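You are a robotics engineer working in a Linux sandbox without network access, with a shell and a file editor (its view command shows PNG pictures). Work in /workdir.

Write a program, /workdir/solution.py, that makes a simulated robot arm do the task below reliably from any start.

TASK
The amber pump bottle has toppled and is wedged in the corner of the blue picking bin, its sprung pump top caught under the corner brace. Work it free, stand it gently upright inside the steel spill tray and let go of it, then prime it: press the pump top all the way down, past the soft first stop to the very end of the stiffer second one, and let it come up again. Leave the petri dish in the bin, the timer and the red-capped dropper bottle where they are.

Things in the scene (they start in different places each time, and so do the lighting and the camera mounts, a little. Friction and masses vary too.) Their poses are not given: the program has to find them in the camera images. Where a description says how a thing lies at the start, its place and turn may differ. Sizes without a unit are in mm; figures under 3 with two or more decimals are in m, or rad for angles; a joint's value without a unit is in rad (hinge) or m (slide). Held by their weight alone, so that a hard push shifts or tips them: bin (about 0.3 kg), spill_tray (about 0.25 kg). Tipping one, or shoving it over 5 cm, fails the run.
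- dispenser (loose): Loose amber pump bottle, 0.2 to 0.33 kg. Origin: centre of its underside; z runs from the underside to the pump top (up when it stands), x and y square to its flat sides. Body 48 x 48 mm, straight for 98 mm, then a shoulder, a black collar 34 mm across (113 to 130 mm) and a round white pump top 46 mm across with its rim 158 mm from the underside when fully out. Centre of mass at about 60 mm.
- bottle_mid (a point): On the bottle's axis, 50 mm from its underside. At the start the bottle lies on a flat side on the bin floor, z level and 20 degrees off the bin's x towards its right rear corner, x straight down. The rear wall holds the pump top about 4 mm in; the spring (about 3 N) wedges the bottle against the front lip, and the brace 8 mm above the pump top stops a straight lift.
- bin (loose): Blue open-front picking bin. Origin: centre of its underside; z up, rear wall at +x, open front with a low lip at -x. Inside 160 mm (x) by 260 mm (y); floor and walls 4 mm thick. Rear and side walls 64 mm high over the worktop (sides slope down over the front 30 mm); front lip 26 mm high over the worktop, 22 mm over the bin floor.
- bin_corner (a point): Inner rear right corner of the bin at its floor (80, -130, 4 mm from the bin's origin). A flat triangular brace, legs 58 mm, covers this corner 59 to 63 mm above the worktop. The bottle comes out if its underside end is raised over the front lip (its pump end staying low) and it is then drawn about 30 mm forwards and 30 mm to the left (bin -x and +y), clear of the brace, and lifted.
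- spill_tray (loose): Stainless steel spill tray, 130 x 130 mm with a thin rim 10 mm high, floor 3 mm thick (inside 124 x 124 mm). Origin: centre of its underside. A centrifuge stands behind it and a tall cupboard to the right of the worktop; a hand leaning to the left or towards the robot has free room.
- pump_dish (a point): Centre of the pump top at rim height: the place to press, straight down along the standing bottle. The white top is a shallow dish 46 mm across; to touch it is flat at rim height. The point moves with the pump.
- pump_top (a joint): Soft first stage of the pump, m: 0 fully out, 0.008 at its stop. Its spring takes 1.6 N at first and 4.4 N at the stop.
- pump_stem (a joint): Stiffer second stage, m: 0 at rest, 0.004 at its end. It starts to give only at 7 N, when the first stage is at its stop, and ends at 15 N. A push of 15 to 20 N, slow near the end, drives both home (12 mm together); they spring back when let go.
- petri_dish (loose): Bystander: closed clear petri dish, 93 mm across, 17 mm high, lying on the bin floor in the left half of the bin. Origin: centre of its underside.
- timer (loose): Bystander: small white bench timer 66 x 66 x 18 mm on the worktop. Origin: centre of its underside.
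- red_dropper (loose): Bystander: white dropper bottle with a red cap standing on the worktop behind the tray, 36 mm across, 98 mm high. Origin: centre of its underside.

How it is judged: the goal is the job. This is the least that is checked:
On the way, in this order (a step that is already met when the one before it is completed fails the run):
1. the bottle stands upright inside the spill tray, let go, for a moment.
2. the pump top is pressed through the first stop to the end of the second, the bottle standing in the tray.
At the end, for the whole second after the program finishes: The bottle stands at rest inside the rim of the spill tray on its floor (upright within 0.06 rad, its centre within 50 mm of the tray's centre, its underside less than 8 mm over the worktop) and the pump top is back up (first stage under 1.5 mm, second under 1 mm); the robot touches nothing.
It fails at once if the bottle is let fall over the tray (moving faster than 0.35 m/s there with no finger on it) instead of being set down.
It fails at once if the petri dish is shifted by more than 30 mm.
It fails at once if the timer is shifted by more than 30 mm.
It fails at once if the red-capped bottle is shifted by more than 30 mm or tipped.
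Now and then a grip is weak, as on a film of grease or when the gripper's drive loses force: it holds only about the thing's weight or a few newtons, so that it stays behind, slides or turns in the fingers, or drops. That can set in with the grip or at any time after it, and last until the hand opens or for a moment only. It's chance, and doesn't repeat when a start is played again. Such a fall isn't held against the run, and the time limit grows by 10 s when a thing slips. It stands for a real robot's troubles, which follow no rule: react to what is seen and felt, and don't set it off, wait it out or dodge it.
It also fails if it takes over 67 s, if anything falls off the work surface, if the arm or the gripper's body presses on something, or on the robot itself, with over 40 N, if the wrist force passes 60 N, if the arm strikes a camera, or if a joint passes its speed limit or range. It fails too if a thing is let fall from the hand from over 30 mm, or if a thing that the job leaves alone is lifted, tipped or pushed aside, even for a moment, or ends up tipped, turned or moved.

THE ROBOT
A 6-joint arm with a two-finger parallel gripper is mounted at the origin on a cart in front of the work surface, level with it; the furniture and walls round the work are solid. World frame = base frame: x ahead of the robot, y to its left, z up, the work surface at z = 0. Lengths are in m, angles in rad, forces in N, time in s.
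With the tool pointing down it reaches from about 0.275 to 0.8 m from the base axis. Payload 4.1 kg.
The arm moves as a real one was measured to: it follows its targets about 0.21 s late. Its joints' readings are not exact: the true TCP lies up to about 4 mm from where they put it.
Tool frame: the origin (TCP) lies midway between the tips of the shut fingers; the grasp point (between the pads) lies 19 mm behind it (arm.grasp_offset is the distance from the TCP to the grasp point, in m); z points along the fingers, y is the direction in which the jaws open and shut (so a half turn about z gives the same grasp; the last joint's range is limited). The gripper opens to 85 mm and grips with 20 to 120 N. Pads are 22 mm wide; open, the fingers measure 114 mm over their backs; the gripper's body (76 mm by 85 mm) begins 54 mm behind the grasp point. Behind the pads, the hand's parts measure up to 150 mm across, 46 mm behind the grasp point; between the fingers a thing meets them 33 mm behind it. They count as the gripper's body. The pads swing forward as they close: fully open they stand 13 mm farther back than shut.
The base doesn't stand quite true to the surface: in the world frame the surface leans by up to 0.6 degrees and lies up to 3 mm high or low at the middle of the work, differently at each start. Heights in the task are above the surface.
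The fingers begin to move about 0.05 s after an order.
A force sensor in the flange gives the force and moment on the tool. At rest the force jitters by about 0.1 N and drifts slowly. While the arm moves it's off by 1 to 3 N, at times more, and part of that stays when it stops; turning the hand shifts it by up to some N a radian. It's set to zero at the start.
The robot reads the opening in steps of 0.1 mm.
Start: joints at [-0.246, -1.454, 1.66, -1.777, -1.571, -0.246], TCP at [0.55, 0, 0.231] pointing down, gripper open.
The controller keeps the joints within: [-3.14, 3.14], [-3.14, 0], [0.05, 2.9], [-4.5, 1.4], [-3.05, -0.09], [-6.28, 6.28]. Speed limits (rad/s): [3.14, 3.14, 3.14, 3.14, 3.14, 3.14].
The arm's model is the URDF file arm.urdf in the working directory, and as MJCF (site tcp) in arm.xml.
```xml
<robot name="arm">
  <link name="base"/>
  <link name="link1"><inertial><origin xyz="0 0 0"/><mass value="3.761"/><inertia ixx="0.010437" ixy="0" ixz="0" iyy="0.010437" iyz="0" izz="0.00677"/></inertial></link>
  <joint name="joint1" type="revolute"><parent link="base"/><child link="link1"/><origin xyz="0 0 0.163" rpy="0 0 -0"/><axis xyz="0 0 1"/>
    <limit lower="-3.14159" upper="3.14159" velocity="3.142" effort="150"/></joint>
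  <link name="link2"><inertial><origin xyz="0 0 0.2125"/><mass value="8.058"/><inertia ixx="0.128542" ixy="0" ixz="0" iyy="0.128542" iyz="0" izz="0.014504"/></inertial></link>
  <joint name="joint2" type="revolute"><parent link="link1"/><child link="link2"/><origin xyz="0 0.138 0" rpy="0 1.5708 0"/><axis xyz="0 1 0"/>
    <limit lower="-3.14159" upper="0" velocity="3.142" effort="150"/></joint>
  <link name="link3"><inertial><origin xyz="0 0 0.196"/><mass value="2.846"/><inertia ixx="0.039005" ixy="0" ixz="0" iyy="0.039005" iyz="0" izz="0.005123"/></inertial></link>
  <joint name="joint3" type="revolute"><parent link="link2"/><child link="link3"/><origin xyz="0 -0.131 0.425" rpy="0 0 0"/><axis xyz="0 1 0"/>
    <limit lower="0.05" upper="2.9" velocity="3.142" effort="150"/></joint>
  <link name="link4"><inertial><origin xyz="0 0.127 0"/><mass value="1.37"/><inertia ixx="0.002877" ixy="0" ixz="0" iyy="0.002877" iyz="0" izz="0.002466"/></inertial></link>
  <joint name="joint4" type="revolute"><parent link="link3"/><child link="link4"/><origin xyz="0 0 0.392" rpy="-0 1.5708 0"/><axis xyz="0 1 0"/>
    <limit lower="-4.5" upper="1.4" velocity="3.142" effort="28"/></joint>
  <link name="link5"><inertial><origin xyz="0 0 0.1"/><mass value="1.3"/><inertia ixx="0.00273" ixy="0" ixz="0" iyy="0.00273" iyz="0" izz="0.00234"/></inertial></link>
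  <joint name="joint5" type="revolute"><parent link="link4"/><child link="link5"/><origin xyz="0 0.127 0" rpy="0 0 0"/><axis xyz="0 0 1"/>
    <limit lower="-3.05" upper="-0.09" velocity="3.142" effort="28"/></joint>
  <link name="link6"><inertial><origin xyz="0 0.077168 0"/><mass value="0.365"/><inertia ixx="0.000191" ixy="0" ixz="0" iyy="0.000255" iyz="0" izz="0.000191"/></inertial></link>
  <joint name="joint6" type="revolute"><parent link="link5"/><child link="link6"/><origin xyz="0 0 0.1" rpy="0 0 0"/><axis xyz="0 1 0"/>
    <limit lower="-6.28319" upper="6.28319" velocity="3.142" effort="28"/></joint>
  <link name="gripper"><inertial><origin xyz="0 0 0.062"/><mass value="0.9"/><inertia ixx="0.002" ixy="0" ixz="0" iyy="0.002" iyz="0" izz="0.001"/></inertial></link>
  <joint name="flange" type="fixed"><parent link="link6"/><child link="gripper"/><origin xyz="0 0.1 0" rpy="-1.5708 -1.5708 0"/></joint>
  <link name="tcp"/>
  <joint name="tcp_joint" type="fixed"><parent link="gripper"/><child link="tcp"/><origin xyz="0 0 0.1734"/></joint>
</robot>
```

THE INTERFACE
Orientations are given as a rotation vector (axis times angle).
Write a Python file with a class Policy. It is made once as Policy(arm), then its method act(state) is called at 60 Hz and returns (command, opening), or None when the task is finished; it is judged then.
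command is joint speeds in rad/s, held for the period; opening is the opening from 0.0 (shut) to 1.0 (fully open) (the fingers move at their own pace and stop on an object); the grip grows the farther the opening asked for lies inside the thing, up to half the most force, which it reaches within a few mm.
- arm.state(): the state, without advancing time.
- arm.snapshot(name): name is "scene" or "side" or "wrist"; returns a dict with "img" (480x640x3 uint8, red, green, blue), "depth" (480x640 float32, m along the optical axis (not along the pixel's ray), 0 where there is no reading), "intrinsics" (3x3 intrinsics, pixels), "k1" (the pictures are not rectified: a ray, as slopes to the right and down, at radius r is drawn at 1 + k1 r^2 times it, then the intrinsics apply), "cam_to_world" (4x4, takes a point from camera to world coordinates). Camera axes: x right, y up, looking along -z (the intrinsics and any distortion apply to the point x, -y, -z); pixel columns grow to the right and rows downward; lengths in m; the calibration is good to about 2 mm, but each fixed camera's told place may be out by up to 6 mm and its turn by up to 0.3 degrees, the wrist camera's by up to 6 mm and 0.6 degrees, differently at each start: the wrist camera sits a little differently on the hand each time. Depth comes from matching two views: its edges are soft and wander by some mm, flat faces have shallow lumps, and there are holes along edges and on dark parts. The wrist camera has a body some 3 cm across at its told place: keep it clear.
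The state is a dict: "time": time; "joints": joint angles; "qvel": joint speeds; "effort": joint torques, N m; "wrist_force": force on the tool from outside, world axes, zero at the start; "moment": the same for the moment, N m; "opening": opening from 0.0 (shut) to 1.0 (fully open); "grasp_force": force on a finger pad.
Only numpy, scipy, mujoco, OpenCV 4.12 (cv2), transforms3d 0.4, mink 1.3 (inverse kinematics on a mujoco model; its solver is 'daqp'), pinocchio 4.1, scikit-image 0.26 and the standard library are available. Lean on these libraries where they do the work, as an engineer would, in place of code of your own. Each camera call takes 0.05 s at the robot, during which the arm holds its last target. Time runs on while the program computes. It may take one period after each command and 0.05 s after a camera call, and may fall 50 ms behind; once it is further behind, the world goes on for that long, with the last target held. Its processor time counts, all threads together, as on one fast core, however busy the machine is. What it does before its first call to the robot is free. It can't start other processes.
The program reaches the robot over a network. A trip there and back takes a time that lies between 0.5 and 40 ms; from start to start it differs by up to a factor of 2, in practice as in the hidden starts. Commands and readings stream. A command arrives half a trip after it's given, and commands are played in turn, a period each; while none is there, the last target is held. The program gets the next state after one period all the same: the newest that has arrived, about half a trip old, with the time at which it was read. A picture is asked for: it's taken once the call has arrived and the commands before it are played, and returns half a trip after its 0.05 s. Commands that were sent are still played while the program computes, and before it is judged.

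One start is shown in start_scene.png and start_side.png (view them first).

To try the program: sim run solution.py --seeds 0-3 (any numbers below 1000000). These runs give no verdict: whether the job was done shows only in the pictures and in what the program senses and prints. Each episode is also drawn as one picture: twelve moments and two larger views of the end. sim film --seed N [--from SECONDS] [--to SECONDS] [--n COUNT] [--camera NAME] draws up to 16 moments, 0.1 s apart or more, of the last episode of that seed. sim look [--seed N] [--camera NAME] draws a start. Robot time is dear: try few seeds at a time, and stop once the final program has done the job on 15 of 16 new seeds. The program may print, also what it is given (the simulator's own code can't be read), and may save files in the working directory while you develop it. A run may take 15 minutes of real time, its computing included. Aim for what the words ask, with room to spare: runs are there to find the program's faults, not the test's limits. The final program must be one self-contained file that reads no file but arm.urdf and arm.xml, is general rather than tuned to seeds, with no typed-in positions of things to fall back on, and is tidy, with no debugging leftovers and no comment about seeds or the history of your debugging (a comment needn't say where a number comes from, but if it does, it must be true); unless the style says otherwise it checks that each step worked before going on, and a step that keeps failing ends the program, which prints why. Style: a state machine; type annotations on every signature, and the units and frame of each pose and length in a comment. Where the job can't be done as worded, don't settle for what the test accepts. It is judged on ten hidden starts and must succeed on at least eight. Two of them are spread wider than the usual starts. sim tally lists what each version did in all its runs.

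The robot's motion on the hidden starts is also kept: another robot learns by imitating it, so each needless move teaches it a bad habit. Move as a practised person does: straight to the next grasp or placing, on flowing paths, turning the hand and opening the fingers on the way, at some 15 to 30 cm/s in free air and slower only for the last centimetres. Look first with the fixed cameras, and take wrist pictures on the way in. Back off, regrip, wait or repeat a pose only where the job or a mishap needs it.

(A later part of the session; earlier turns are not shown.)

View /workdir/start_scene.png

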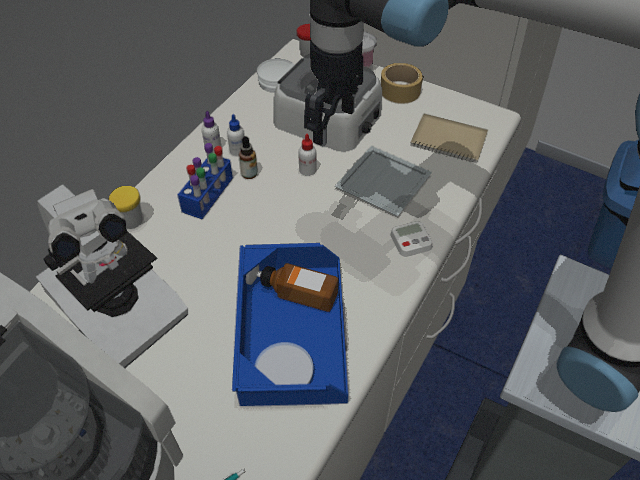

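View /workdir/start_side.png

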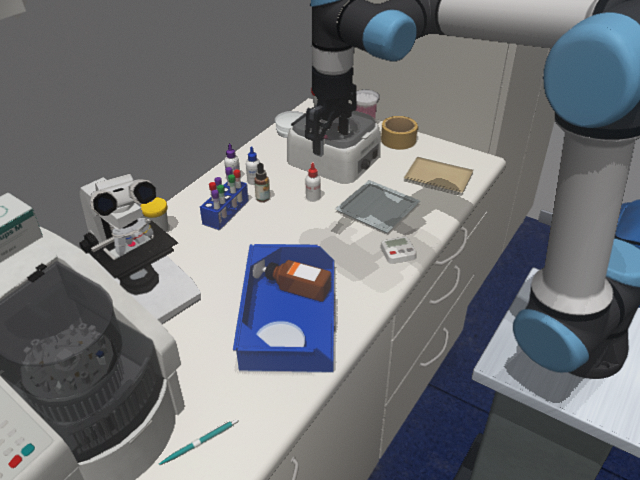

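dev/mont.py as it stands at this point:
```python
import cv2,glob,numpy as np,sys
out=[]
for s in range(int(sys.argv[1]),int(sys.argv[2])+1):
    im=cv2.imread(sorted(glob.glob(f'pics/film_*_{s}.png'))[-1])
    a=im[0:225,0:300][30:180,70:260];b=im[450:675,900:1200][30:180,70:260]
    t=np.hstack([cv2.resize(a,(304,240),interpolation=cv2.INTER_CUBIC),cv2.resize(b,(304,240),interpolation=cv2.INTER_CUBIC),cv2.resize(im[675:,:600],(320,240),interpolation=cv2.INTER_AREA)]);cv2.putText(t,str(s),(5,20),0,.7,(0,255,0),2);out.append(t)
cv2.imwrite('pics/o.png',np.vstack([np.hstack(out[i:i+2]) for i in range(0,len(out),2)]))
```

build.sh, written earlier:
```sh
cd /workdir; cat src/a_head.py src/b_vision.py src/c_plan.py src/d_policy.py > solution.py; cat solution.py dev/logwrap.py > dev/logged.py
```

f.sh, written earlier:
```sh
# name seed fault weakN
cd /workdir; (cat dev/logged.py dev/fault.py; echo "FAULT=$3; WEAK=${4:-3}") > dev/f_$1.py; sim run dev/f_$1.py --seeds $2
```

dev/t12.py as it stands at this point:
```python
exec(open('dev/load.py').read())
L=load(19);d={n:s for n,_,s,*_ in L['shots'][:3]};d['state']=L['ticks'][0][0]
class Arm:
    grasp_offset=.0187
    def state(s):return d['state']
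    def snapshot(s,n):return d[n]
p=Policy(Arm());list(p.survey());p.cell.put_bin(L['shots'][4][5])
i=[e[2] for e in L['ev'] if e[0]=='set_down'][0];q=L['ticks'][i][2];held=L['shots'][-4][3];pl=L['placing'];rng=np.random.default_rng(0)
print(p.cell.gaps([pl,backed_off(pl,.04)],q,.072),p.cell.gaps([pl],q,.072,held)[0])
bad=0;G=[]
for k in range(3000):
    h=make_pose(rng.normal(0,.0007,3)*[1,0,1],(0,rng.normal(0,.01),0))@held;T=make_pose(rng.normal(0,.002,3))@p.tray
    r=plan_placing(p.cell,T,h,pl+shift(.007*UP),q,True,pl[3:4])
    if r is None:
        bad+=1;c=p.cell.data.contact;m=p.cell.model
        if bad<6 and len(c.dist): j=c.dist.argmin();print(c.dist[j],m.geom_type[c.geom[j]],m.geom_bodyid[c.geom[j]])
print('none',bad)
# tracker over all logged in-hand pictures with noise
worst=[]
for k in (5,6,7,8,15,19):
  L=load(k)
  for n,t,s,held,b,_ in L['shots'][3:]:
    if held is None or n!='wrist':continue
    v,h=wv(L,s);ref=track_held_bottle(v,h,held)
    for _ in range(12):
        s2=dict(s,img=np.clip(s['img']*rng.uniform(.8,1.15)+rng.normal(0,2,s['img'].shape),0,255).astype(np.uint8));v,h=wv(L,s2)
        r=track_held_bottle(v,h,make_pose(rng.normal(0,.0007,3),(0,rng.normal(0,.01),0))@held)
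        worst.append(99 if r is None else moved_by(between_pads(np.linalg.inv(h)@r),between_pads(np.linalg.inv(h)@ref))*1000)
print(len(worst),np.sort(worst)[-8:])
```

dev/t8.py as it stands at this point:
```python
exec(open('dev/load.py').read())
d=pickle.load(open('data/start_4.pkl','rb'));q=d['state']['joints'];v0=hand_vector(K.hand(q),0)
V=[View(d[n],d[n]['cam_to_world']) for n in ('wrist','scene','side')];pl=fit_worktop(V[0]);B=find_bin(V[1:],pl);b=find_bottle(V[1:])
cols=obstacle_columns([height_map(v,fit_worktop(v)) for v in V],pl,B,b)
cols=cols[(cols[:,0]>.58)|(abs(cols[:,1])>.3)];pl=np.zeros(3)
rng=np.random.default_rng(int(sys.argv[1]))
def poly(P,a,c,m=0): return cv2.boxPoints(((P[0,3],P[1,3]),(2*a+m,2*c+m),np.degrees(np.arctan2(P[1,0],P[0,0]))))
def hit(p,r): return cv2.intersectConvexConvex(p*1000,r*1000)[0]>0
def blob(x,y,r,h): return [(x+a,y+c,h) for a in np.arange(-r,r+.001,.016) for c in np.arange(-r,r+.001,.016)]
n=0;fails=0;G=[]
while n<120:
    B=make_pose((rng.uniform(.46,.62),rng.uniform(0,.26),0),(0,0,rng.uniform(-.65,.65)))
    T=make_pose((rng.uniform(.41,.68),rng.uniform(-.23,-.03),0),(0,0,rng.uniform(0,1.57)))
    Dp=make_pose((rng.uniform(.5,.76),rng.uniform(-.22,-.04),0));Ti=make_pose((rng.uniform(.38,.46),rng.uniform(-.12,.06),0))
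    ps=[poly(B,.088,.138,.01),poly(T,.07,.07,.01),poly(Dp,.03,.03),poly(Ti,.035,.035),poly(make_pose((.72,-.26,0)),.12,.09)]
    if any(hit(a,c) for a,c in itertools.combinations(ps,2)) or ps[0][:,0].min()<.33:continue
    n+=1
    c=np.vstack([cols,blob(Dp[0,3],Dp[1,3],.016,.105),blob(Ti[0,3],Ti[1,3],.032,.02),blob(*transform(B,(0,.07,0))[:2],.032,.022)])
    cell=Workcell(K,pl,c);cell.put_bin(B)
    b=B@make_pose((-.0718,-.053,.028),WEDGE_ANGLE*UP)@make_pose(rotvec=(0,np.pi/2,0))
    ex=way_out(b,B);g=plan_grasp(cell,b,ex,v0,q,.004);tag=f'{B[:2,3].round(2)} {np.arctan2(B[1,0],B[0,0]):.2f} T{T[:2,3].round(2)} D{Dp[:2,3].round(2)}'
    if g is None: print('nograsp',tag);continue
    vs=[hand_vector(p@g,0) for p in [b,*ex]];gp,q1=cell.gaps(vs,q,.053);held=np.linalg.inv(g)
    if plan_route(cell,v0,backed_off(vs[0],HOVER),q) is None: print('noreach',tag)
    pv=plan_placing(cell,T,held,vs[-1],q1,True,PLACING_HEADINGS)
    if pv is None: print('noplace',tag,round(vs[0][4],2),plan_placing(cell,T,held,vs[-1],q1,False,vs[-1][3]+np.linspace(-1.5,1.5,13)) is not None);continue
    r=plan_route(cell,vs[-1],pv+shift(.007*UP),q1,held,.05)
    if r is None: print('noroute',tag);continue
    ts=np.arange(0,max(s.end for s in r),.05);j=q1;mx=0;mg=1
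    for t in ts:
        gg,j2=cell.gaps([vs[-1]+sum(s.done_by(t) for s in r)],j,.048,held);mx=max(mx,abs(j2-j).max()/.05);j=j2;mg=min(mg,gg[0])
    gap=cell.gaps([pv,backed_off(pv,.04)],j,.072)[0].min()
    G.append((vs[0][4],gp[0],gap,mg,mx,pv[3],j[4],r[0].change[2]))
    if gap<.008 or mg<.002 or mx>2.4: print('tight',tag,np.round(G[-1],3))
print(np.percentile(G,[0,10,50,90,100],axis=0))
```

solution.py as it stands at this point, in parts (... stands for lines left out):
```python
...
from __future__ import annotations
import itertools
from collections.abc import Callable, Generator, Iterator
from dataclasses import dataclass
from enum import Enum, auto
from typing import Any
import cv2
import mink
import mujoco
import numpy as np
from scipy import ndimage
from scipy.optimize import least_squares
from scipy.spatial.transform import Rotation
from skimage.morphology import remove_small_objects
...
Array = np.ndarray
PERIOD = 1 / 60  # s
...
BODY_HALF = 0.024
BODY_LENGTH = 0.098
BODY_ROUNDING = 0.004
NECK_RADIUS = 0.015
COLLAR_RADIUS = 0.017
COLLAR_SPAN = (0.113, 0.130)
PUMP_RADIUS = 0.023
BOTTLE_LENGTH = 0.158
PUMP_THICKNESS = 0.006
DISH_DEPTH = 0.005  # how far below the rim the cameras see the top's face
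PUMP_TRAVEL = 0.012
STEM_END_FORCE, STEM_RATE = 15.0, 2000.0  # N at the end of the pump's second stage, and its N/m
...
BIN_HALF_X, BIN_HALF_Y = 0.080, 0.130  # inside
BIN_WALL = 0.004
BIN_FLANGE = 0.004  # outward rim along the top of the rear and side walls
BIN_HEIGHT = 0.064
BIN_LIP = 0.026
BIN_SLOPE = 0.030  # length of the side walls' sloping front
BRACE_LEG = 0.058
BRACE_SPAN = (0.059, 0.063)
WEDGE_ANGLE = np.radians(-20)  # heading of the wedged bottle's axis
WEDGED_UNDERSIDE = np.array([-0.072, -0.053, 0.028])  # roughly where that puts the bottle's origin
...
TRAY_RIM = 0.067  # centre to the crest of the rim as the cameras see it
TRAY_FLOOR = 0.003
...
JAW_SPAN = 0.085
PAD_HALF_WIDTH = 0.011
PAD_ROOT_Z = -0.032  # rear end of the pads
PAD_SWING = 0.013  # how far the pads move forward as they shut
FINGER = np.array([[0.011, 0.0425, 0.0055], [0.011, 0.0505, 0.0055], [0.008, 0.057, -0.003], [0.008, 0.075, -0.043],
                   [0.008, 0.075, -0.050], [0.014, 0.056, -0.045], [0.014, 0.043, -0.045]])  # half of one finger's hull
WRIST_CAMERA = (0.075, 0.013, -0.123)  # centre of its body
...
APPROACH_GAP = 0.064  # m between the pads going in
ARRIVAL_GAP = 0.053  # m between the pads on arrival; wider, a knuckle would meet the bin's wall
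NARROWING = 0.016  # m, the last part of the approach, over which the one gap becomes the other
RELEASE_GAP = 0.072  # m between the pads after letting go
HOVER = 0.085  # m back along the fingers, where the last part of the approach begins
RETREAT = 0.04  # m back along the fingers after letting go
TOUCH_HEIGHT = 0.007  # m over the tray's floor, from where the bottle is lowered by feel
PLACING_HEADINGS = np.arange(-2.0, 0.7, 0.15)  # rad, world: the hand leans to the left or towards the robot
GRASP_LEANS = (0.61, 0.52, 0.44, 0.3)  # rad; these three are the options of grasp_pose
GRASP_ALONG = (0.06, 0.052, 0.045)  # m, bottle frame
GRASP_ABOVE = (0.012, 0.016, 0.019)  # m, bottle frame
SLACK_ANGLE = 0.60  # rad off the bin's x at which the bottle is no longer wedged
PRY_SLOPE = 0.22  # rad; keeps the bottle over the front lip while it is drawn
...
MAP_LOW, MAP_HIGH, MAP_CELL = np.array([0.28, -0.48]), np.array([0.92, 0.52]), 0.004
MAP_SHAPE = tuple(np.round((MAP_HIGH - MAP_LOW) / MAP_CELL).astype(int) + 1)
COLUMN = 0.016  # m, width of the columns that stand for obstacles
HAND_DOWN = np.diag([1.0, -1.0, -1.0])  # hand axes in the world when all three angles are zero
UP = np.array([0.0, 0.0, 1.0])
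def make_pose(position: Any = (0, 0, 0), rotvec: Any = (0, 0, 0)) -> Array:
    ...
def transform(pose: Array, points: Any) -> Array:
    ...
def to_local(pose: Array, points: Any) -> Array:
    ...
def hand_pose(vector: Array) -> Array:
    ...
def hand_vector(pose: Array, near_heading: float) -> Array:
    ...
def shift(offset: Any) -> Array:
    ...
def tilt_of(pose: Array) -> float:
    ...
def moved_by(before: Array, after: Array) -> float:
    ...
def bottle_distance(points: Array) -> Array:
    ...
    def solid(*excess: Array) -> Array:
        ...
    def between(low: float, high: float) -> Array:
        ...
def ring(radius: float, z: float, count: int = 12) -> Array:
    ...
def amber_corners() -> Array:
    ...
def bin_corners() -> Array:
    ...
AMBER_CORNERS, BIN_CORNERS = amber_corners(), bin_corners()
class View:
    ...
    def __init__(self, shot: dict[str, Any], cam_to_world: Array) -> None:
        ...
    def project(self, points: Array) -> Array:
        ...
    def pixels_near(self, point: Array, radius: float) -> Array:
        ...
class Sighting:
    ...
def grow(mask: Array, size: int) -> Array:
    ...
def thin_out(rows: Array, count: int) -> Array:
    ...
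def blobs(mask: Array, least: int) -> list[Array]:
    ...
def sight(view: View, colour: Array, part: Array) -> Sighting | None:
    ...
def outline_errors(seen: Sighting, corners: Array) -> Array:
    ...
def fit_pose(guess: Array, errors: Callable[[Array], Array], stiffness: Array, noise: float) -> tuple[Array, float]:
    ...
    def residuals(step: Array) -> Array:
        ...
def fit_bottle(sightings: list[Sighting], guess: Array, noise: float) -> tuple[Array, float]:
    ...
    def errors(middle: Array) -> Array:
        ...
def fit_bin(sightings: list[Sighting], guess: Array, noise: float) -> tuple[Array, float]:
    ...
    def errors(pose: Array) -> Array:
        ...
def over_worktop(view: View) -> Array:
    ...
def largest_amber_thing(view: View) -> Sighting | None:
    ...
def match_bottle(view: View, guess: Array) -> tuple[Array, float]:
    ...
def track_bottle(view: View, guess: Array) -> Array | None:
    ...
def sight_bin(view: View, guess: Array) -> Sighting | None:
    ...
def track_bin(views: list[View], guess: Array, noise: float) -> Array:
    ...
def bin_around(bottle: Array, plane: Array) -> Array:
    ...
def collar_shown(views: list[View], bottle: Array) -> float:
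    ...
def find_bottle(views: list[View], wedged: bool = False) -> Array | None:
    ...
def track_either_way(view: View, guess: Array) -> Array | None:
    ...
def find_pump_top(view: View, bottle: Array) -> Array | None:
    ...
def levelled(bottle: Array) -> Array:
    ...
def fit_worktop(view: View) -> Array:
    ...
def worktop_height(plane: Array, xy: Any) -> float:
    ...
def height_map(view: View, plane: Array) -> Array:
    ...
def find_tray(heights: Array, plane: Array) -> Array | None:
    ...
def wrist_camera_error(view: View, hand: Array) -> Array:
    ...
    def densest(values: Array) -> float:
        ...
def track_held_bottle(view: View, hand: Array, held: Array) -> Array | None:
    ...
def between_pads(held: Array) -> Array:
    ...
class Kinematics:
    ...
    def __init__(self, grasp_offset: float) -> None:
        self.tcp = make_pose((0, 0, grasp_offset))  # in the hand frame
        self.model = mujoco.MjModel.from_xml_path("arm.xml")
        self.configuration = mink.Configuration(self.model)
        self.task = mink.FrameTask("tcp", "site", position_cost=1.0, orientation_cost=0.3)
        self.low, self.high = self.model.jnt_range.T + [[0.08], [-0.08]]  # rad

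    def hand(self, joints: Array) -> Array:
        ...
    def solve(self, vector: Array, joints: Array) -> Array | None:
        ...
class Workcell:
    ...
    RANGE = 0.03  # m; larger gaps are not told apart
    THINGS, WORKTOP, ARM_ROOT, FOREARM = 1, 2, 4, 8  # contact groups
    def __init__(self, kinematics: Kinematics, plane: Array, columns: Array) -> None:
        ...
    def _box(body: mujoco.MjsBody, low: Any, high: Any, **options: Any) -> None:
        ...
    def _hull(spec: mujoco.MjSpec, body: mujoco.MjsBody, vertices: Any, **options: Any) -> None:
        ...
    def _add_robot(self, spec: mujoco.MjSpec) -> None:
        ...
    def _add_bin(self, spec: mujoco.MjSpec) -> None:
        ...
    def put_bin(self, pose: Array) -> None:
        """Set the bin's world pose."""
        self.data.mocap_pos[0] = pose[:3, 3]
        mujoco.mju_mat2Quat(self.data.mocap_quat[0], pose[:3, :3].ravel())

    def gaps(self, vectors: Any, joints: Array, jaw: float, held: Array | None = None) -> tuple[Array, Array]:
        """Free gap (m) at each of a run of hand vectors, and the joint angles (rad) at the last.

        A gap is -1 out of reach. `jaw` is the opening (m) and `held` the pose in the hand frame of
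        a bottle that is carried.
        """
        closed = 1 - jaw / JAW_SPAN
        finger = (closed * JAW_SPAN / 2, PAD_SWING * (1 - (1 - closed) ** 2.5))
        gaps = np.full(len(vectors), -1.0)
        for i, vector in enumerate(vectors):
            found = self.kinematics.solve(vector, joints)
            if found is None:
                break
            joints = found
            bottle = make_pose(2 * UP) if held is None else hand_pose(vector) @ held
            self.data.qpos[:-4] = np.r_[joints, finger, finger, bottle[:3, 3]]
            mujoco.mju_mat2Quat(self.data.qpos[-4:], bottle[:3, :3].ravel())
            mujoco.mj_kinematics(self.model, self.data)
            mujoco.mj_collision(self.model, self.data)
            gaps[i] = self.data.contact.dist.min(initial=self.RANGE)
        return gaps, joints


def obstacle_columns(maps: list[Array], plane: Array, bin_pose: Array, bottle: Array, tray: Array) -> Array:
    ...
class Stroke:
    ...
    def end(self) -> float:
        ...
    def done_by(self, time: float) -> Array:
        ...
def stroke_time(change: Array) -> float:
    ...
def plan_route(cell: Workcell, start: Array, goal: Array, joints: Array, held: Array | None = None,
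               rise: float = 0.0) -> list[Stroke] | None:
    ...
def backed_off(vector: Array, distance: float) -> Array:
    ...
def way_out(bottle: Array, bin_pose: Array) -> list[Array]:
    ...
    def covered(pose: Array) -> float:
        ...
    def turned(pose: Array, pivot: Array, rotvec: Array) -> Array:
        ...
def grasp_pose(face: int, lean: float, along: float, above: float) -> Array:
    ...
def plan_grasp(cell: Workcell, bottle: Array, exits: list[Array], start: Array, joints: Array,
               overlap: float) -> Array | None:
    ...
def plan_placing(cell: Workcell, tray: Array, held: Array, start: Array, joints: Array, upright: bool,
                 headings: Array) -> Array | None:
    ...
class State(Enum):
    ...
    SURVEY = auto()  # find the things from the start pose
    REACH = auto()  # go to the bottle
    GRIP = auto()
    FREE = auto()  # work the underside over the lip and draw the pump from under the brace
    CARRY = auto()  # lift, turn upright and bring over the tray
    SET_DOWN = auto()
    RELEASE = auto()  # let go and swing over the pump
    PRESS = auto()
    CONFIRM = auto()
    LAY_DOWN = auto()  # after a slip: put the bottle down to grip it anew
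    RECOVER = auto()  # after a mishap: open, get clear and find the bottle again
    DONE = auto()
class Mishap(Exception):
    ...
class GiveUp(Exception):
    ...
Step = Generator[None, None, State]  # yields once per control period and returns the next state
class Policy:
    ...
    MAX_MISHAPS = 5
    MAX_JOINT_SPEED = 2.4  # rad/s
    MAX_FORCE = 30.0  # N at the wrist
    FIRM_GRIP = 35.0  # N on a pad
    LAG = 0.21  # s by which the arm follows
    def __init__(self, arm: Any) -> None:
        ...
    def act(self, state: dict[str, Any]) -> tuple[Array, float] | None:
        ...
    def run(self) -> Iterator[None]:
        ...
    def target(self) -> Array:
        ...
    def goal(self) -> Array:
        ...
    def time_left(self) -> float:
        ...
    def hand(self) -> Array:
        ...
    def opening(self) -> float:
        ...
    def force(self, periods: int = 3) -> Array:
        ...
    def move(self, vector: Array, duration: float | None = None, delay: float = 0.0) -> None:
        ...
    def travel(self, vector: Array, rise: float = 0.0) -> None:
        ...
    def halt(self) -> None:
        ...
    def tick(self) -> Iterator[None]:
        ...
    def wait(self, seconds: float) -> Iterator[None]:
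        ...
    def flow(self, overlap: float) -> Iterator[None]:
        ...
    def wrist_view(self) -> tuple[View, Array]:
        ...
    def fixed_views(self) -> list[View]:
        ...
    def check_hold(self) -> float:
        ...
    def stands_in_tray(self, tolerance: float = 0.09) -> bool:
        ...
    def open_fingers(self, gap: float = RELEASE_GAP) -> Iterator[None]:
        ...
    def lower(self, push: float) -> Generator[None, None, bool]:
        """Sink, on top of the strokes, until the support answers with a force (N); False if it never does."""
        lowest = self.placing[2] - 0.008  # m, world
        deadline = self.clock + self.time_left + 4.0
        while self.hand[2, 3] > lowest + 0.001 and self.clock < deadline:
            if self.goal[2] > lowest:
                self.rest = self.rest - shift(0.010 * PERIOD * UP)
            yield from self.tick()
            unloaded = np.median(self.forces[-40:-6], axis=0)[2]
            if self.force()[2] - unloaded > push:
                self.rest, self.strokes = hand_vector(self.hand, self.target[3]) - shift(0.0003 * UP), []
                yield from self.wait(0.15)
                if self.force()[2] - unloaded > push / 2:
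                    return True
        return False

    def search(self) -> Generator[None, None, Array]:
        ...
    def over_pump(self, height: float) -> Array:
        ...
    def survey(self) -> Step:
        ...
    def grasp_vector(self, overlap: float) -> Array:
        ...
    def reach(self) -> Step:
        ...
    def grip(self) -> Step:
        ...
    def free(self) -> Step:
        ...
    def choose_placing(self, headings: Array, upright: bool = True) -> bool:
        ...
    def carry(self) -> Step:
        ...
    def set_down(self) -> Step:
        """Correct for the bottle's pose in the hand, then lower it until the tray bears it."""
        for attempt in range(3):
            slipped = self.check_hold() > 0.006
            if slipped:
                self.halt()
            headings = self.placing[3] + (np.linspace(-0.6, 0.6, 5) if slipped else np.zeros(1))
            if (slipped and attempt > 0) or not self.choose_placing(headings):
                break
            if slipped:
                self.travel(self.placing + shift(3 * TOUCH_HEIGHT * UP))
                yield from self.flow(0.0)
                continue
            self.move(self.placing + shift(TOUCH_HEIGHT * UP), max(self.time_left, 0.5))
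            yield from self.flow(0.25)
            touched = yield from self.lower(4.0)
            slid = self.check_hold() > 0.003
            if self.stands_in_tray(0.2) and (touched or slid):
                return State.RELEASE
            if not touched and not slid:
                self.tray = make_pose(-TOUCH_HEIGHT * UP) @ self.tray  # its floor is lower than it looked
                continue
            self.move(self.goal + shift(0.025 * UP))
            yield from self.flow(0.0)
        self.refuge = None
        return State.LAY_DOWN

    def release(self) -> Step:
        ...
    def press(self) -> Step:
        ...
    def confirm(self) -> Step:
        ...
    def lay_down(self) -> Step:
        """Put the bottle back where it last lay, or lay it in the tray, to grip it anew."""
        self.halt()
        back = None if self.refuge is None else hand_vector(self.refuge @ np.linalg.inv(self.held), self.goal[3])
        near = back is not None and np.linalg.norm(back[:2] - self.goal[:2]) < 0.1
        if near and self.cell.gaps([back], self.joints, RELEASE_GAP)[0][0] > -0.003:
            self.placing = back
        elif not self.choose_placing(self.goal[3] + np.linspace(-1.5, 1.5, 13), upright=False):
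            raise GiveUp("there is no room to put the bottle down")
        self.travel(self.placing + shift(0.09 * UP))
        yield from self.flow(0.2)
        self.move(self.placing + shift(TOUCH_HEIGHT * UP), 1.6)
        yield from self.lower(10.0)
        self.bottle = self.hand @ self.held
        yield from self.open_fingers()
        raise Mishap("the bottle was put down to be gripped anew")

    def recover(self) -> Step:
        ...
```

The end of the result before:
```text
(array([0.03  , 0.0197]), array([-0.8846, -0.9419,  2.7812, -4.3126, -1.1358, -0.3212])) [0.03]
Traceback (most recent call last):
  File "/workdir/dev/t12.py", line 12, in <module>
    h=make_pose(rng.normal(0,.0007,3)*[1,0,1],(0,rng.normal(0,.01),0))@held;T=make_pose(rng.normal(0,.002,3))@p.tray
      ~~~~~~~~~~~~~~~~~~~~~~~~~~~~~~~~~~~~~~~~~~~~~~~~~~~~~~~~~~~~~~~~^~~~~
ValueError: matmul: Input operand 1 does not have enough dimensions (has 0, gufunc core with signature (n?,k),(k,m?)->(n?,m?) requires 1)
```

```bash
cd /workdir; sed -i "s/held=L\['shots'\]\[-4\]\[3\]/held=L['shots'][6][3]/" dev/t12.py; OMP_NUM_THREADS=1 python dev/t12.py
```

```text
(array([0.03  , 0.0197]), array([-0.8846, -0.9419,  2.7812, -4.3126, -1.1358, -0.3212])) [0.03]
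0.028387135908387137 [0 7] [ 0 10]
none 3
288 [0.4789 0.4842 0.4977 0.5023 0.5301 0.5836 0.5945 0.6121]
```

```bash
cd /workdir; python - <<'E'
exec(open('dev/ed.py').read())
sub(C,"[[0.08], [-0.08]]","[[0.03], [-0.03]]")
sub(C,"            gaps[i] = self.data.contact.dist.min(initial=self.RANGE)\n","""            spare = np.minimum(joints - self.kinematics.low, self.kinematics.high - joints).min()  # rad
            gaps[i] = min(self.data.contact.dist.min(initial=self.RANGE), 0.2 * spare)
""")
sub(C,"""        A gap is -1 out of reach. `jaw` is the opening (m) and `held` the pose in the hand frame of
        a bottle that is carried.""","""        A joint near the end of its range counts as a small gap, and out of reach the gap is -1.
        `jaw` is the opening (m) and `held` the pose in the hand frame of a bottle that is carried.""")
sub(D,"""            headings = self.placing[3] + (np.linspace(-0.6, 0.6, 5) if slipped else np.zeros(1))
            if (slipped and attempt > 0) or not self.choose_placing(headings):
                break
            if slipped:
""","""            if slipped and attempt > 0:
                break
            if slipped or not self.choose_placing(self.placing[3:4]):
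                if not self.choose_placing(PLACING_HEADINGS):
                    break
""")
sub(D,"""                self.halt()
            if slipped and attempt > 0:
                break
            if slipped or not self.choose_placing(self.placing[3:4]):
""","""                if attempt > 0:
                    break
            if slipped or not self.choose_placing(self.placing[3:4]):
                self.halt()
""")
sub(D,"""            if slipped:
                if attempt > 0:
                    break
""","""            if slipped and attempt > 0:
                break
""")
sub(D,"            if self.goal[2] > lowest:","            if self.time_left < 0.3 and self.goal[2] > lowest:")
sub(D,'"""Sink, on top of the strokes, until','"""Sink on from the strokes\' end until')
sub(D,"""        self.move(self.placing + shift(TOUCH_HEIGHT * UP), 1.6)
""","""        swings_freely = self.check_hold() > 0.01  # then one end hangs low and lands early
        self.move(self.placing + shift(2 * TOUCH_HEIGHT * UP), 3.5 if swings_freely else 1.1)
""")
E
sh build.sh; awk 'length>120{print FILENAME": "FNR}' solution.py; sed -n '/    def set_down/,/    def release/p' solution.py; OMP_NUM_THREADS=1 python dev/t12.py | head -3;  OMP_NUM_THREADS=1 python dev/t8.py 1; OMP_NUM_THREADS=1 python dev/sv.py | grep -c "place (" 
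(cat dev/logged.py; cat <<'E'

_sd=_Base.set_down; _c=[0]
def _f(self):
    if not _c[0]:
        _c[0]=1; self.refuge=None; return State.LAY_DOWN
    return (yield from _sd(self))
_Base.set_down=_f
E
) > dev/f_l.py; sim run dev/f_l.py --seeds 309;  sh dev/f.sh m 14 "('weak','carry',0.35,1)" 4.5
```

```text
    def set_down(self) -> Step:
        """Correct for the bottle's pose in the hand, then lower it until the tray bears it."""
        for attempt in range(3):
            slipped = self.check_hold() > 0.006
            if slipped and attempt > 0:
                break
            if slipped or not self.choose_placing(self.placing[3:4]):
                self.halt()
                if not self.choose_placing(PLACING_HEADINGS):
                    break
                self.travel(self.placing + shift(3 * TOUCH_HEIGHT * UP))
                yield from self.flow(0.0)
                continue
            self.move(self.placing + shift(TOUCH_HEIGHT * UP), max(self.time_left, 0.5))
            yield from self.flow(0.25)
            touched = yield from self.lower(4.0)
            slid = self.check_hold() > 0.003
            if self.stands_in_tray(0.2) and (touched or slid):
                return State.RELEASE
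            if not touched and not slid:
                self.tray = make_pose(-TOUCH_HEIGHT * UP) @ self.tray  # its floor is lower than it looked
                continue
            self.move(self.goal + shift(0.025 * UP))
            yield from self.flow(0.0)
        self.refuge = None
        return State.LAY_DOWN

    def release(self) -> Step:
(array([0.03  , 0.0178]), array([-0.8846, -0.9419,  2.7812, -4.3126, -1.1358, -0.3212])) [0.03]
none 0
288 [0.4789 0.4842 0.4977 0.5023 0.5301 0.5836 0.5945 0.6121]
37
seed 309: ran (28.35 s, 0.14 s of it while the program computed)
  peaks (forces smoothed over 0.04 s; joint_speed as a share of its limit): {'wrist_N': 19.34, 'joint_speed': 0.76}
  printed:
      hold 3.73 1.6 tilt 1.751 [0.0559 0.2083 0.057 ]
      hold 4.93 0.3 tilt 1.761 [0.0231 0.2249 0.1543]
      hold 8.4 0.3 tilt 1.458 [-0.0384  0.0365  0.108 ]
    11.2 s, LAY_DOWN: the bottle was put down to be gripped anew
      hold 14.34 4.8 tilt 1.588 [-0.0425  0.0388  0.0288]
    14.7 s, CARRY: the bottle slipped out of the fingers
      hold 18.68 1.4 tilt 1.466 [-0.0378  0.0375  0.0672]
      hold 19.76 0.1 tilt 0.238 [-0.006   0.0064  0.0244]
      hold 21.04 0.1 tilt 0.014 [-0.0006 -0.001   0.0044]
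    done at 26.8 s
    peak dF [('survey', 0), ('reach', 4), ('grip', 6), ('free', 10), ('carry', 7), ('set_down', 0), ('lay_down', 29), ('recover', 3), ('reach', 2), ('grip', 5), ('free', 0), ('carry', 9), ('recover', 3), ('reach', 3), ('grip', 5), ('free', 0), ('carry', 13), ('set_down', 14), ('release', 13), ('press', 23), ('confirm', 21)]
    WEAK 2.7 14.7 14.7
    bin moved mm [ 2.9 -2.3] deg 0.6
    log 20 [('survey', 0.0), ('reach', 0.0), ('grip', 2.5), ('free', 2.7), ('carry', 3.8), ('set_down', 6.6), ('lay_down', 6.6), ('recover', 11.2), ('reach', 12.1), ('grip', 13.8), ('free', 14.0), ('carry', 14.0), ('recover', 14.7), ('reach', 15.9), ('grip', 17.7), ('free', 17.9), ('carry', 17.9), ('set_down', 19.8), ('release', 21.0), ('press', 22.3), ('confirm', 25.7)] placing [ 0.474 -0.157  0.058 -0.8   -0.977  0.   ]
seed 309 drawn, picture: /workdir/pics/film_74_309.png
1 run
seed 14: ran (19.68 s, 0.33 s of it while the program computed)
  peaks (forces smoothed over 0.04 s; joint_speed as a share of its limit): {'wrist_N': 19.27, 'joint_speed': 0.64}
  printed:
      hold 3.76 0.5 tilt 1.732 [0.3185 0.0836 0.0551]
      FAULT on 4.21
    4.9 s, CARRY: the bottle has left the hand
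      hold 9.93 1.5 tilt 1.497 [0.3877 0.0864 0.1064]
      hold 11.23 0.3 tilt 0.1 [0.0287 0.0034 0.102 ]
      hold 12.39 0.7 tilt 0.012 [-0.0007 -0.0009  0.0055]
    done at 18.2 s
    peak dF [('survey', 0), ('reach', 3), ('grip', 8), ('free', 12), ('carry', 4), ('recover', 2), ('reach', 3), ('grip', 6), ('free', 0), ('carry', 10), ('set_down', 12), ('release', 9), ('press', 20), ('confirm', 21)]
    bin moved mm [ 3.  -2.2] deg 0.8
    log 21 [('survey', 0.0), ('reach', 0.0), ('grip', 2.5), ('free', 2.8), ('carry', 3.8), ('recover', 4.9), ('reach', 6.6), ('grip', 8.9), ('free', 9.2), ('carry', 9.2), ('set_down', 11.2), ('release', 12.4), ('press', 13.6), ('confirm', 17.1)] placing [ 0.487 -0.163  0.062 -0.95  -0.951 -0.   ]
seed 14 drawn, picture: /workdir/pics/film_75_14.png
1 run
Traceback (most recent call last):
  File "/workdir/dev/t8.py", line 3, in <module>
    V=[View(d[n],d[n]['cam_to_world']) for n in ('wrist','scene','side')];pl=fit_worktop(V[0]);B=find_bin(V[1:],pl);b=find_bottle(V[1:])
                                                                                                 ^^^^^^^^
NameError: name 'find_bin' is not defined. Did you mean: 'fit_bin'?
```

```bash
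cd /workdir; sed -i 's/B=find_bin(V\[1:\],pl);b=find_bottle(V\[1:\])/b=find_bottle(V[1:]);B=bin_around(b,pl)/; s/for v in V\],pl,B,b)/for v in V],pl,B,b,make_pose((.63,-.08,0)))/' dev/t8.py; OMP_NUM_THREADS=1 python dev/t8.py 1; python - <<'E'
import ast,re
s=open('solution.py').read();t=ast.parse(s)
names=[n.name for n in ast.walk(t) if isinstance(n,(ast.FunctionDef,ast.ClassDef))]+[n.id for n in ast.walk(t) if isinstance(n,ast.Name) and n.id.isupper()]+[a.asname or a.name for n in ast.walk(t) if isinstance(n,(ast.Import,ast.ImportFrom)) for a in n.names]
print('used once:',[n for n in set(names) if len(re.findall(r'\b'+n+r'\b',s))<2])
print('unannotated:',[n.name for n in ast.walk(t) if isinstance(n,ast.FunctionDef) and (n.returns is None or any(a.annotation is None and a.arg!='self' for a in n.args.args))], len(s.splitlines()))
E
md5sum solution.py; sim run solution.py --seeds 400-407 | grep -v drawn
```

```text
[[ 0.52    0.0016  0.0112  0.011   1.3091 -1.4    -2.5136  0.05  ]
 [ 0.61    0.0016  0.0219  0.011   1.8637 -1.1    -2.205   0.05  ]
 [ 0.61    0.0016  0.0296  0.011   2.1643 -0.65   -1.7093  0.075 ]
 [ 0.61    0.0016  0.03    0.011   2.3138  0.1    -0.6463  0.075 ]
 [ 0.61    0.003   0.03    0.011   2.3887  0.4    -0.61    0.13  ]]
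used once: ['act', 'annotations', 'Policy']
unannotated: [] 1349
2940f94addd0bcf6c49c14122032c676  solution.py
seed 400: ran (14.97 s, 0.16 s of it while the program computed)
  peaks (forces smoothed over 0.04 s; joint_speed as a share of its limit): {'wrist_N': 18.95, 'joint_speed': 0.66}
  printed:
    done at 13.6 s
seed 401: ran (15.01 s, 0.15 s of it while the program computed)
  peaks (forces smoothed over 0.04 s; joint_speed as a share of its limit): {'wrist_N': 19.45, 'joint_speed': 0.58}
  printed:
    done at 13.6 s
seed 402: ran (14.92 s, 0.15 s of it while the program computed)
  peaks (forces smoothed over 0.04 s; joint_speed as a share of its limit): {'wrist_N': 19.24, 'joint_speed': 0.71}
  printed:
    done at 13.5 s
seed 403: ran (14.87 s, 0.15 s of it while the program computed)
  peaks (forces smoothed over 0.04 s; joint_speed as a share of its limit): {'wrist_N': 20.14, 'joint_speed': 0.58}
  printed:
    done at 13.5 s
seed 404: ran (14.8 s, 0.16 s of it while the program computed)
  peaks (forces smoothed over 0.04 s; joint_speed as a share of its limit): {'wrist_N': 19.59, 'joint_speed': 0.65}
  printed:
    done at 13.4 s
seed 405: ran (14.88 s, 0.17 s of it while the program computed)
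  peaks (forces smoothed over 0.04 s; joint_speed as a share of its limit): {'wrist_N': 19.72, 'joint_speed': 0.6}
  printed:
    done at 13.5 s
seed 406: ran (14.88 s, 0.12 s of it while the program computed)
  peaks (forces smoothed over 0.04 s; joint_speed as a share of its limit): {'wrist_N': 19.87, 'joint_speed': 0.74}
  printed:
    done at 13.5 s
seed 407: ran (14.71 s, 0.12 s of it while the program computed)
  peaks (forces smoothed over 0.04 s; joint_speed as a share of its limit): {'wrist_N': 19.15, 'joint_speed': 0.69}
  printed:
    done at 13.3 s
8 run
```

```bash
cd /workdir; sim run solution.py --seeds 408-415 | grep -v drawn; python dev/mont.py 400 415; sim tally solution.py | tail -15; md5sum solution.py
```

View /workdir/pics/o.png

```text
seed 408: ran (14.63 s, 0.12 s of it while the program computed)
  peaks (forces smoothed over 0.04 s; joint_speed as a share of its limit): {'wrist_N': 19.43, 'joint_speed': 0.74}
  printed:
    done at 13.2 s
seed 409: ran (15.03 s, 0.12 s of it while the program computed)
  peaks (forces smoothed over 0.04 s; joint_speed as a share of its limit): {'wrist_N': 19.43, 'joint_speed': 0.61}
  printed:
    done at 13.7 s
seed 410: ran (15.37 s, 0.13 s of it while the program computed)
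  peaks (forces smoothed over 0.04 s; joint_speed as a share of its limit): {'wrist_N': 19.37, 'joint_speed': 0.63}
  printed:
    done at 14.0 s
seed 411: ran (14.72 s, 0.14 s of it while the program computed)
  peaks (forces smoothed over 0.04 s; joint_speed as a share of its limit): {'wrist_N': 19.78, 'joint_speed': 0.73}
  printed:
    done at 13.3 s
seed 412: ran (15.06 s, 0.15 s of it while the program computed)
  peaks (forces smoothed over 0.04 s; joint_speed as a share of its limit): {'wrist_N': 18.8, 'joint_speed': 0.73}
  printed:
    done at 13.7 s
seed 413: ran (14.84 s, 0.15 s of it while the program computed)
  peaks (forces smoothed over 0.04 s; joint_speed as a share of its limit): {'wrist_N': 20.0, 'joint_speed': 0.74}
  printed:
    done at 13.4 s
seed 414: ran (14.92 s, 0.13 s of it while the program computed)
  peaks (forces smoothed over 0.04 s; joint_speed as a share of its limit): {'wrist_N': 20.9, 'joint_speed': 0.74}
  printed:
    done at 13.5 s
seed 415: ran (15.1 s, 0.12 s of it while the program computed)
  peaks (forces smoothed over 0.04 s; joint_speed as a share of its limit): {'wrist_N': 19.18, 'joint_speed': 0.7}
  printed:
    done at 13.7 s
8 run
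versions 1-10: 23 runs
version 11, dev/f_g.py: 1 runs, on seeds 11; peak wrist force 21 N, highest fall 0 mm, largest shift of a thing to be left alone 5 mm
version 12, dev/f_h.py: 1 runs, on seeds 12; peak wrist force 18 N, highest fall 0 mm, largest shift of a thing to be left alone 5 mm
version 13, dev/f_i.py: 1 runs, on seeds 13; peak wrist force 19 N, highest fall 671 mm, largest shift of a thing to be left alone 770 mm
version 14, dev/f_j.py: 1 runs, on seeds 16; peak wrist force 26 N, highest fall 62 mm, largest shift of a thing to be left alone 4 mm
version 15, solution.py: 8 runs, on seeds 100-107; peak wrist force 20 N, highest fall 0 mm, largest shift of a thing to be left alone 5 mm
version 16, dev/logged.py: 1 runs, on seeds 106; peak wrist force 6 N, highest fall 0 mm, largest shift of a thing to be left alone 4 mm
version 17, dev/grab.py: 20 runs, on seeds 200-219; peak wrist force 0 N, highest fall 0 mm, largest shift of a thing to be left alone 0 mm
version 18, solution.py: 16 runs, on seeds 300-315; peak wrist force 61 N, highest fall 0 mm, largest shift of a thing to be left alone 6 mm
version 19, dev/f_k.py: 1 runs, on seeds 309; peak wrist force 20 N, highest fall 0 mm, largest shift of a thing to be left alone 4 mm
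version 20, dev/f_l.py: 1 runs, on seeds 309; peak wrist force 19 N, highest fall 0 mm, largest shift of a thing to be left alone 4 mm
version 21, dev/f_m.py: 1 runs, on seeds 14; peak wrist force 19 N, highest fall 42 mm, largest shift of a thing to be left alone 15 mm
version 22, solution.py as it stands: 16 runs, on seeds 400-415; peak wrist force 21 N, highest fall 0 mm, largest shift of a thing to be left alone 6 mm
2940f94addd0bcf6c49c14122032c676  solution.py
```

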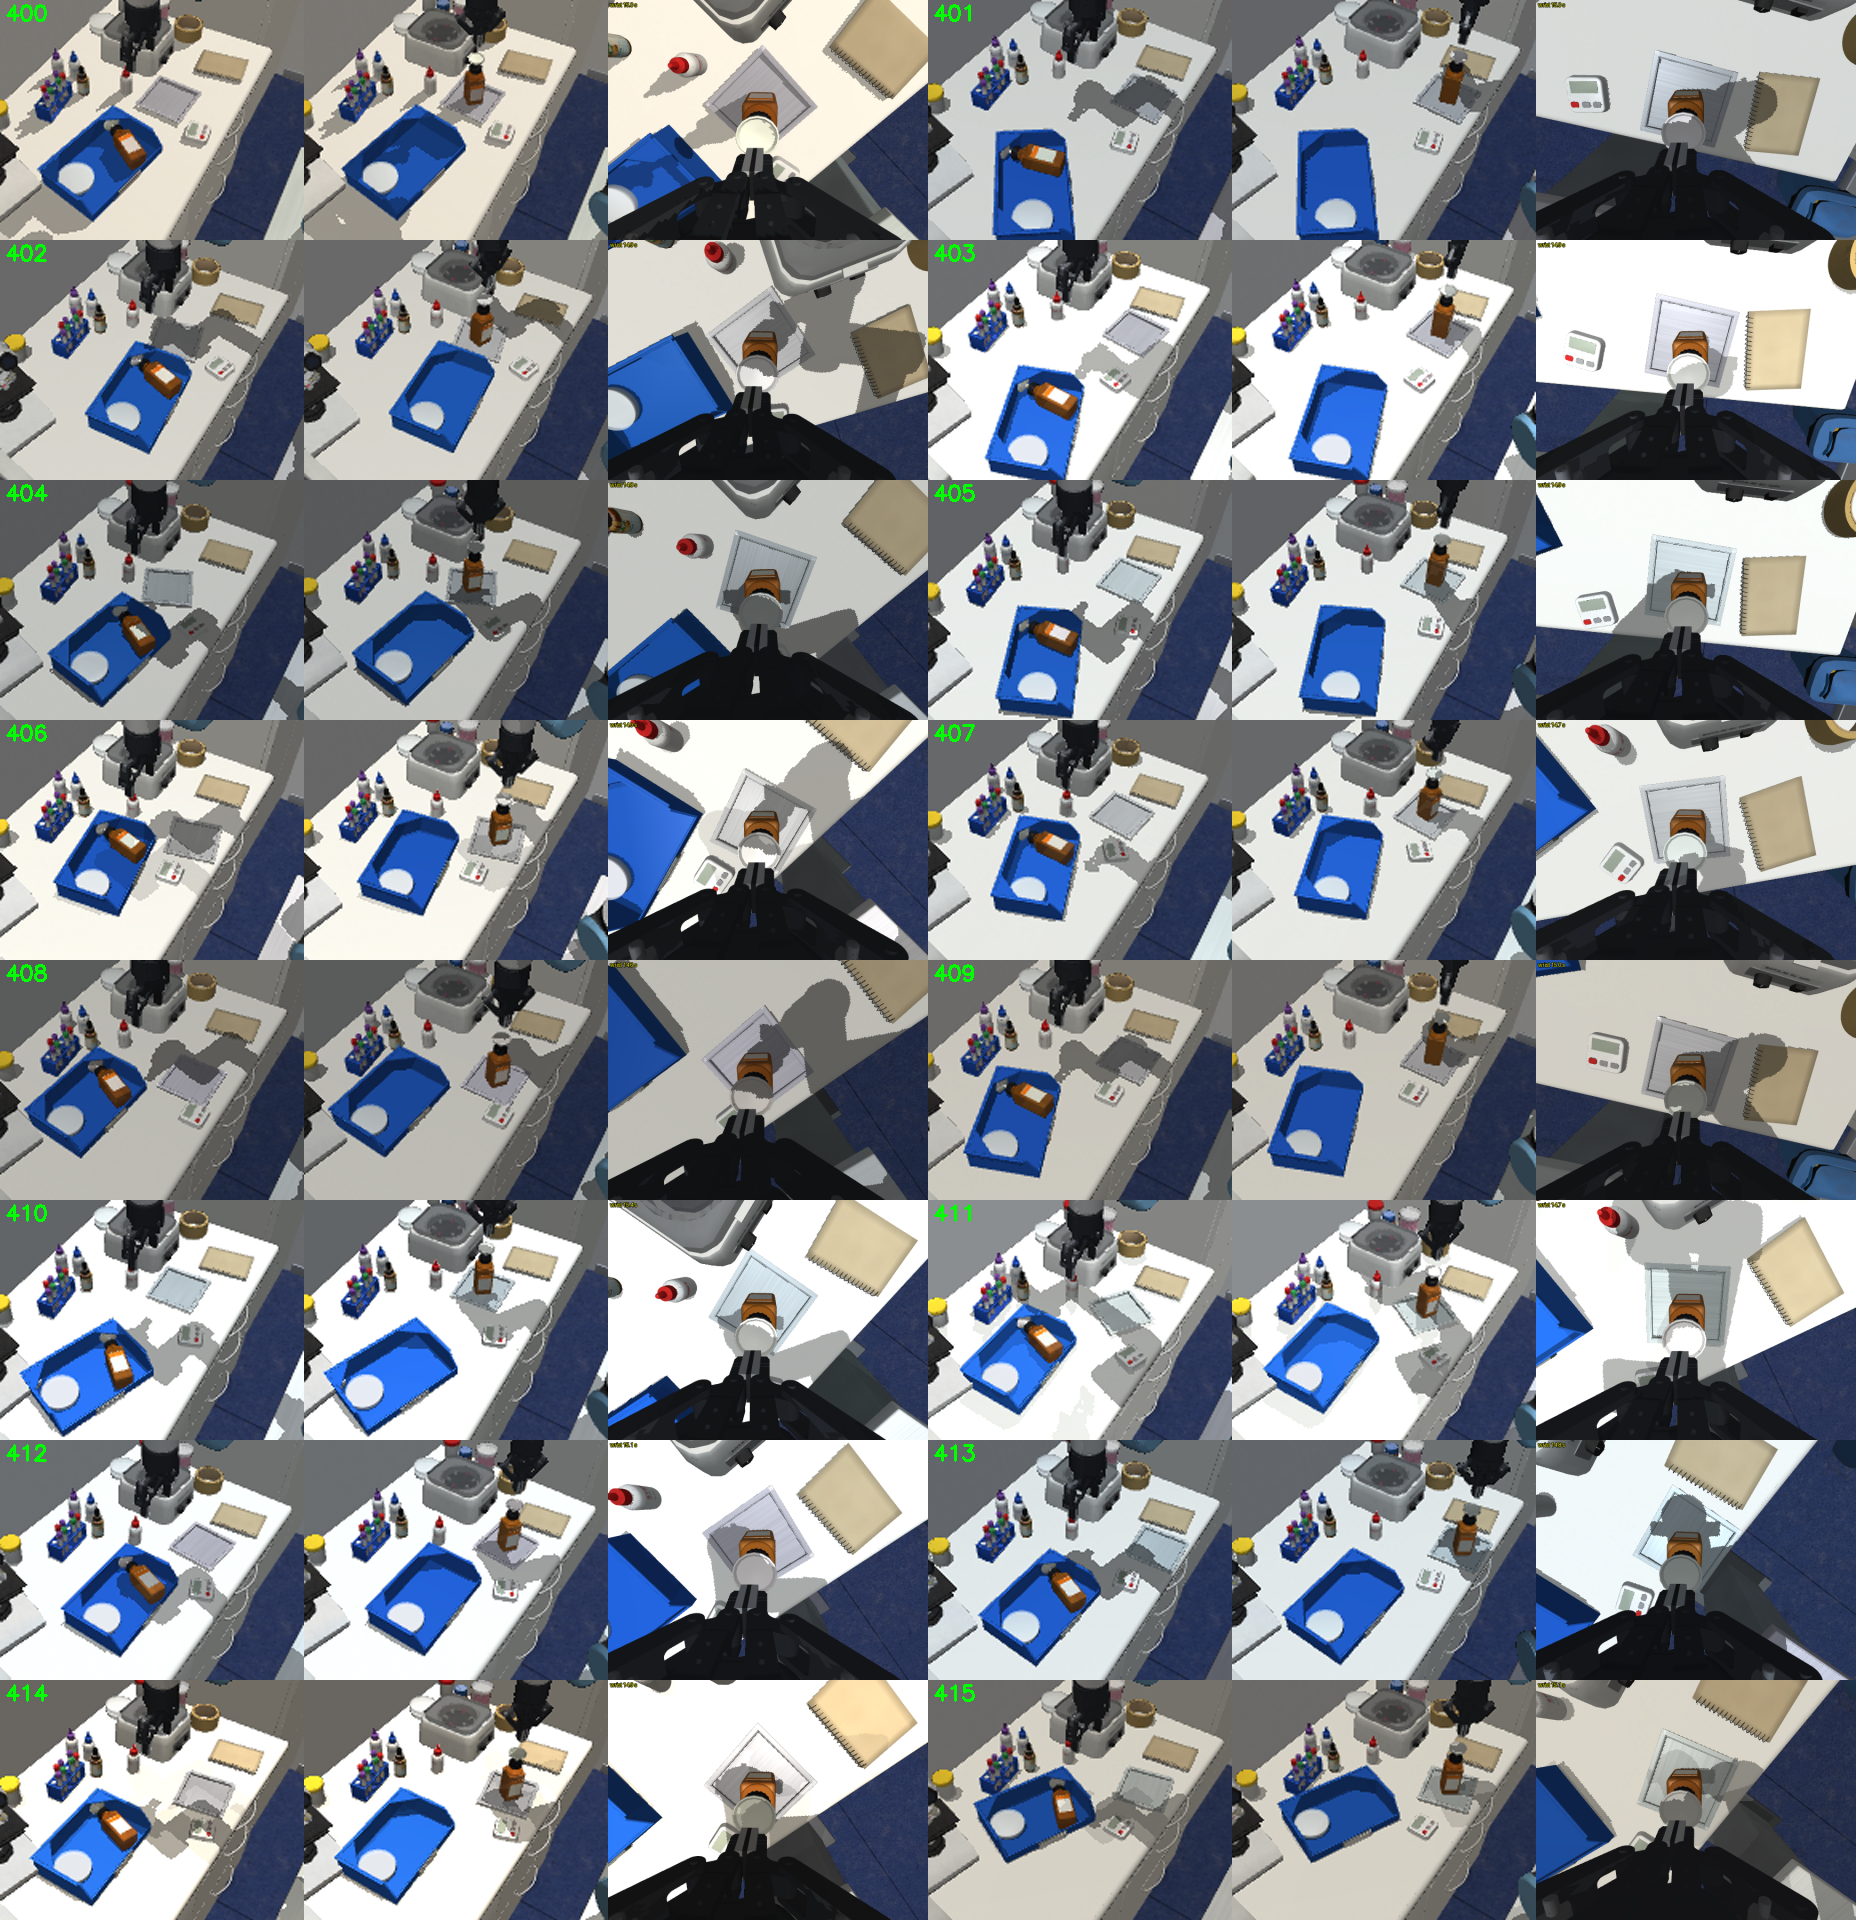

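```bash
cd /workdir && md5sum solution.py && python -m py_compile solution.py && echo ok && grep -niE "seed|debug|todo" solution.py; sim tally | tail -60
```

```text
2940f94addd0bcf6c49c14122032c676  solution.py
ok
versions 1-10: 23 runs
version 11, dev/f_g.py: 1 runs, on seeds 11; peak wrist force 21 N, highest fall 0 mm, largest shift of a thing to be left alone 5 mm
version 12, dev/f_h.py: 1 runs, on seeds 12; peak wrist force 18 N, highest fall 0 mm, largest shift of a thing to be left alone 5 mm
version 13, dev/f_i.py: 1 runs, on seeds 13; peak wrist force 19 N, highest fall 671 mm, largest shift of a thing to be left alone 770 mm
version 14, dev/f_j.py: 1 runs, on seeds 16; peak wrist force 26 N, highest fall 62 mm, largest shift of a thing to be left alone 4 mm
version 15, solution.py: 8 runs, on seeds 100-107; peak wrist force 20 N, highest fall 0 mm, largest shift of a thing to be left alone 5 mm
version 16, dev/logged.py: 1 runs, on seeds 106; peak wrist force 6 N, highest fall 0 mm, largest shift of a thing to be left alone 4 mm
version 17, dev/grab.py: 20 runs, on seeds 200-219; peak wrist force 0 N, highest fall 0 mm, largest shift of a thing to be left alone 0 mm
version 18, solution.py: 16 runs, on seeds 300-315; peak wrist force 61 N, highest fall 0 mm, largest shift of a thing to be left alone 6 mm
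version 19, dev/f_k.py: 1 runs, on seeds 309; peak wrist force 20 N, highest fall 0 mm, largest shift of a thing to be left alone 4 mm
version 20, dev/f_l.py: 1 runs, on seeds 309; peak wrist force 19 N, highest fall 0 mm, largest shift of a thing to be left alone 4 mm
version 21, dev/f_m.py: 1 runs, on seeds 14; peak wrist force 19 N, highest fall 42 mm, largest shift of a thing to be left alone 15 mm
version 22, solution.py as it stands: 16 runs, on seeds 400-415; peak wrist force 21 N, highest fall 0 mm, largest shift of a thing to be left alone 6 mm
```

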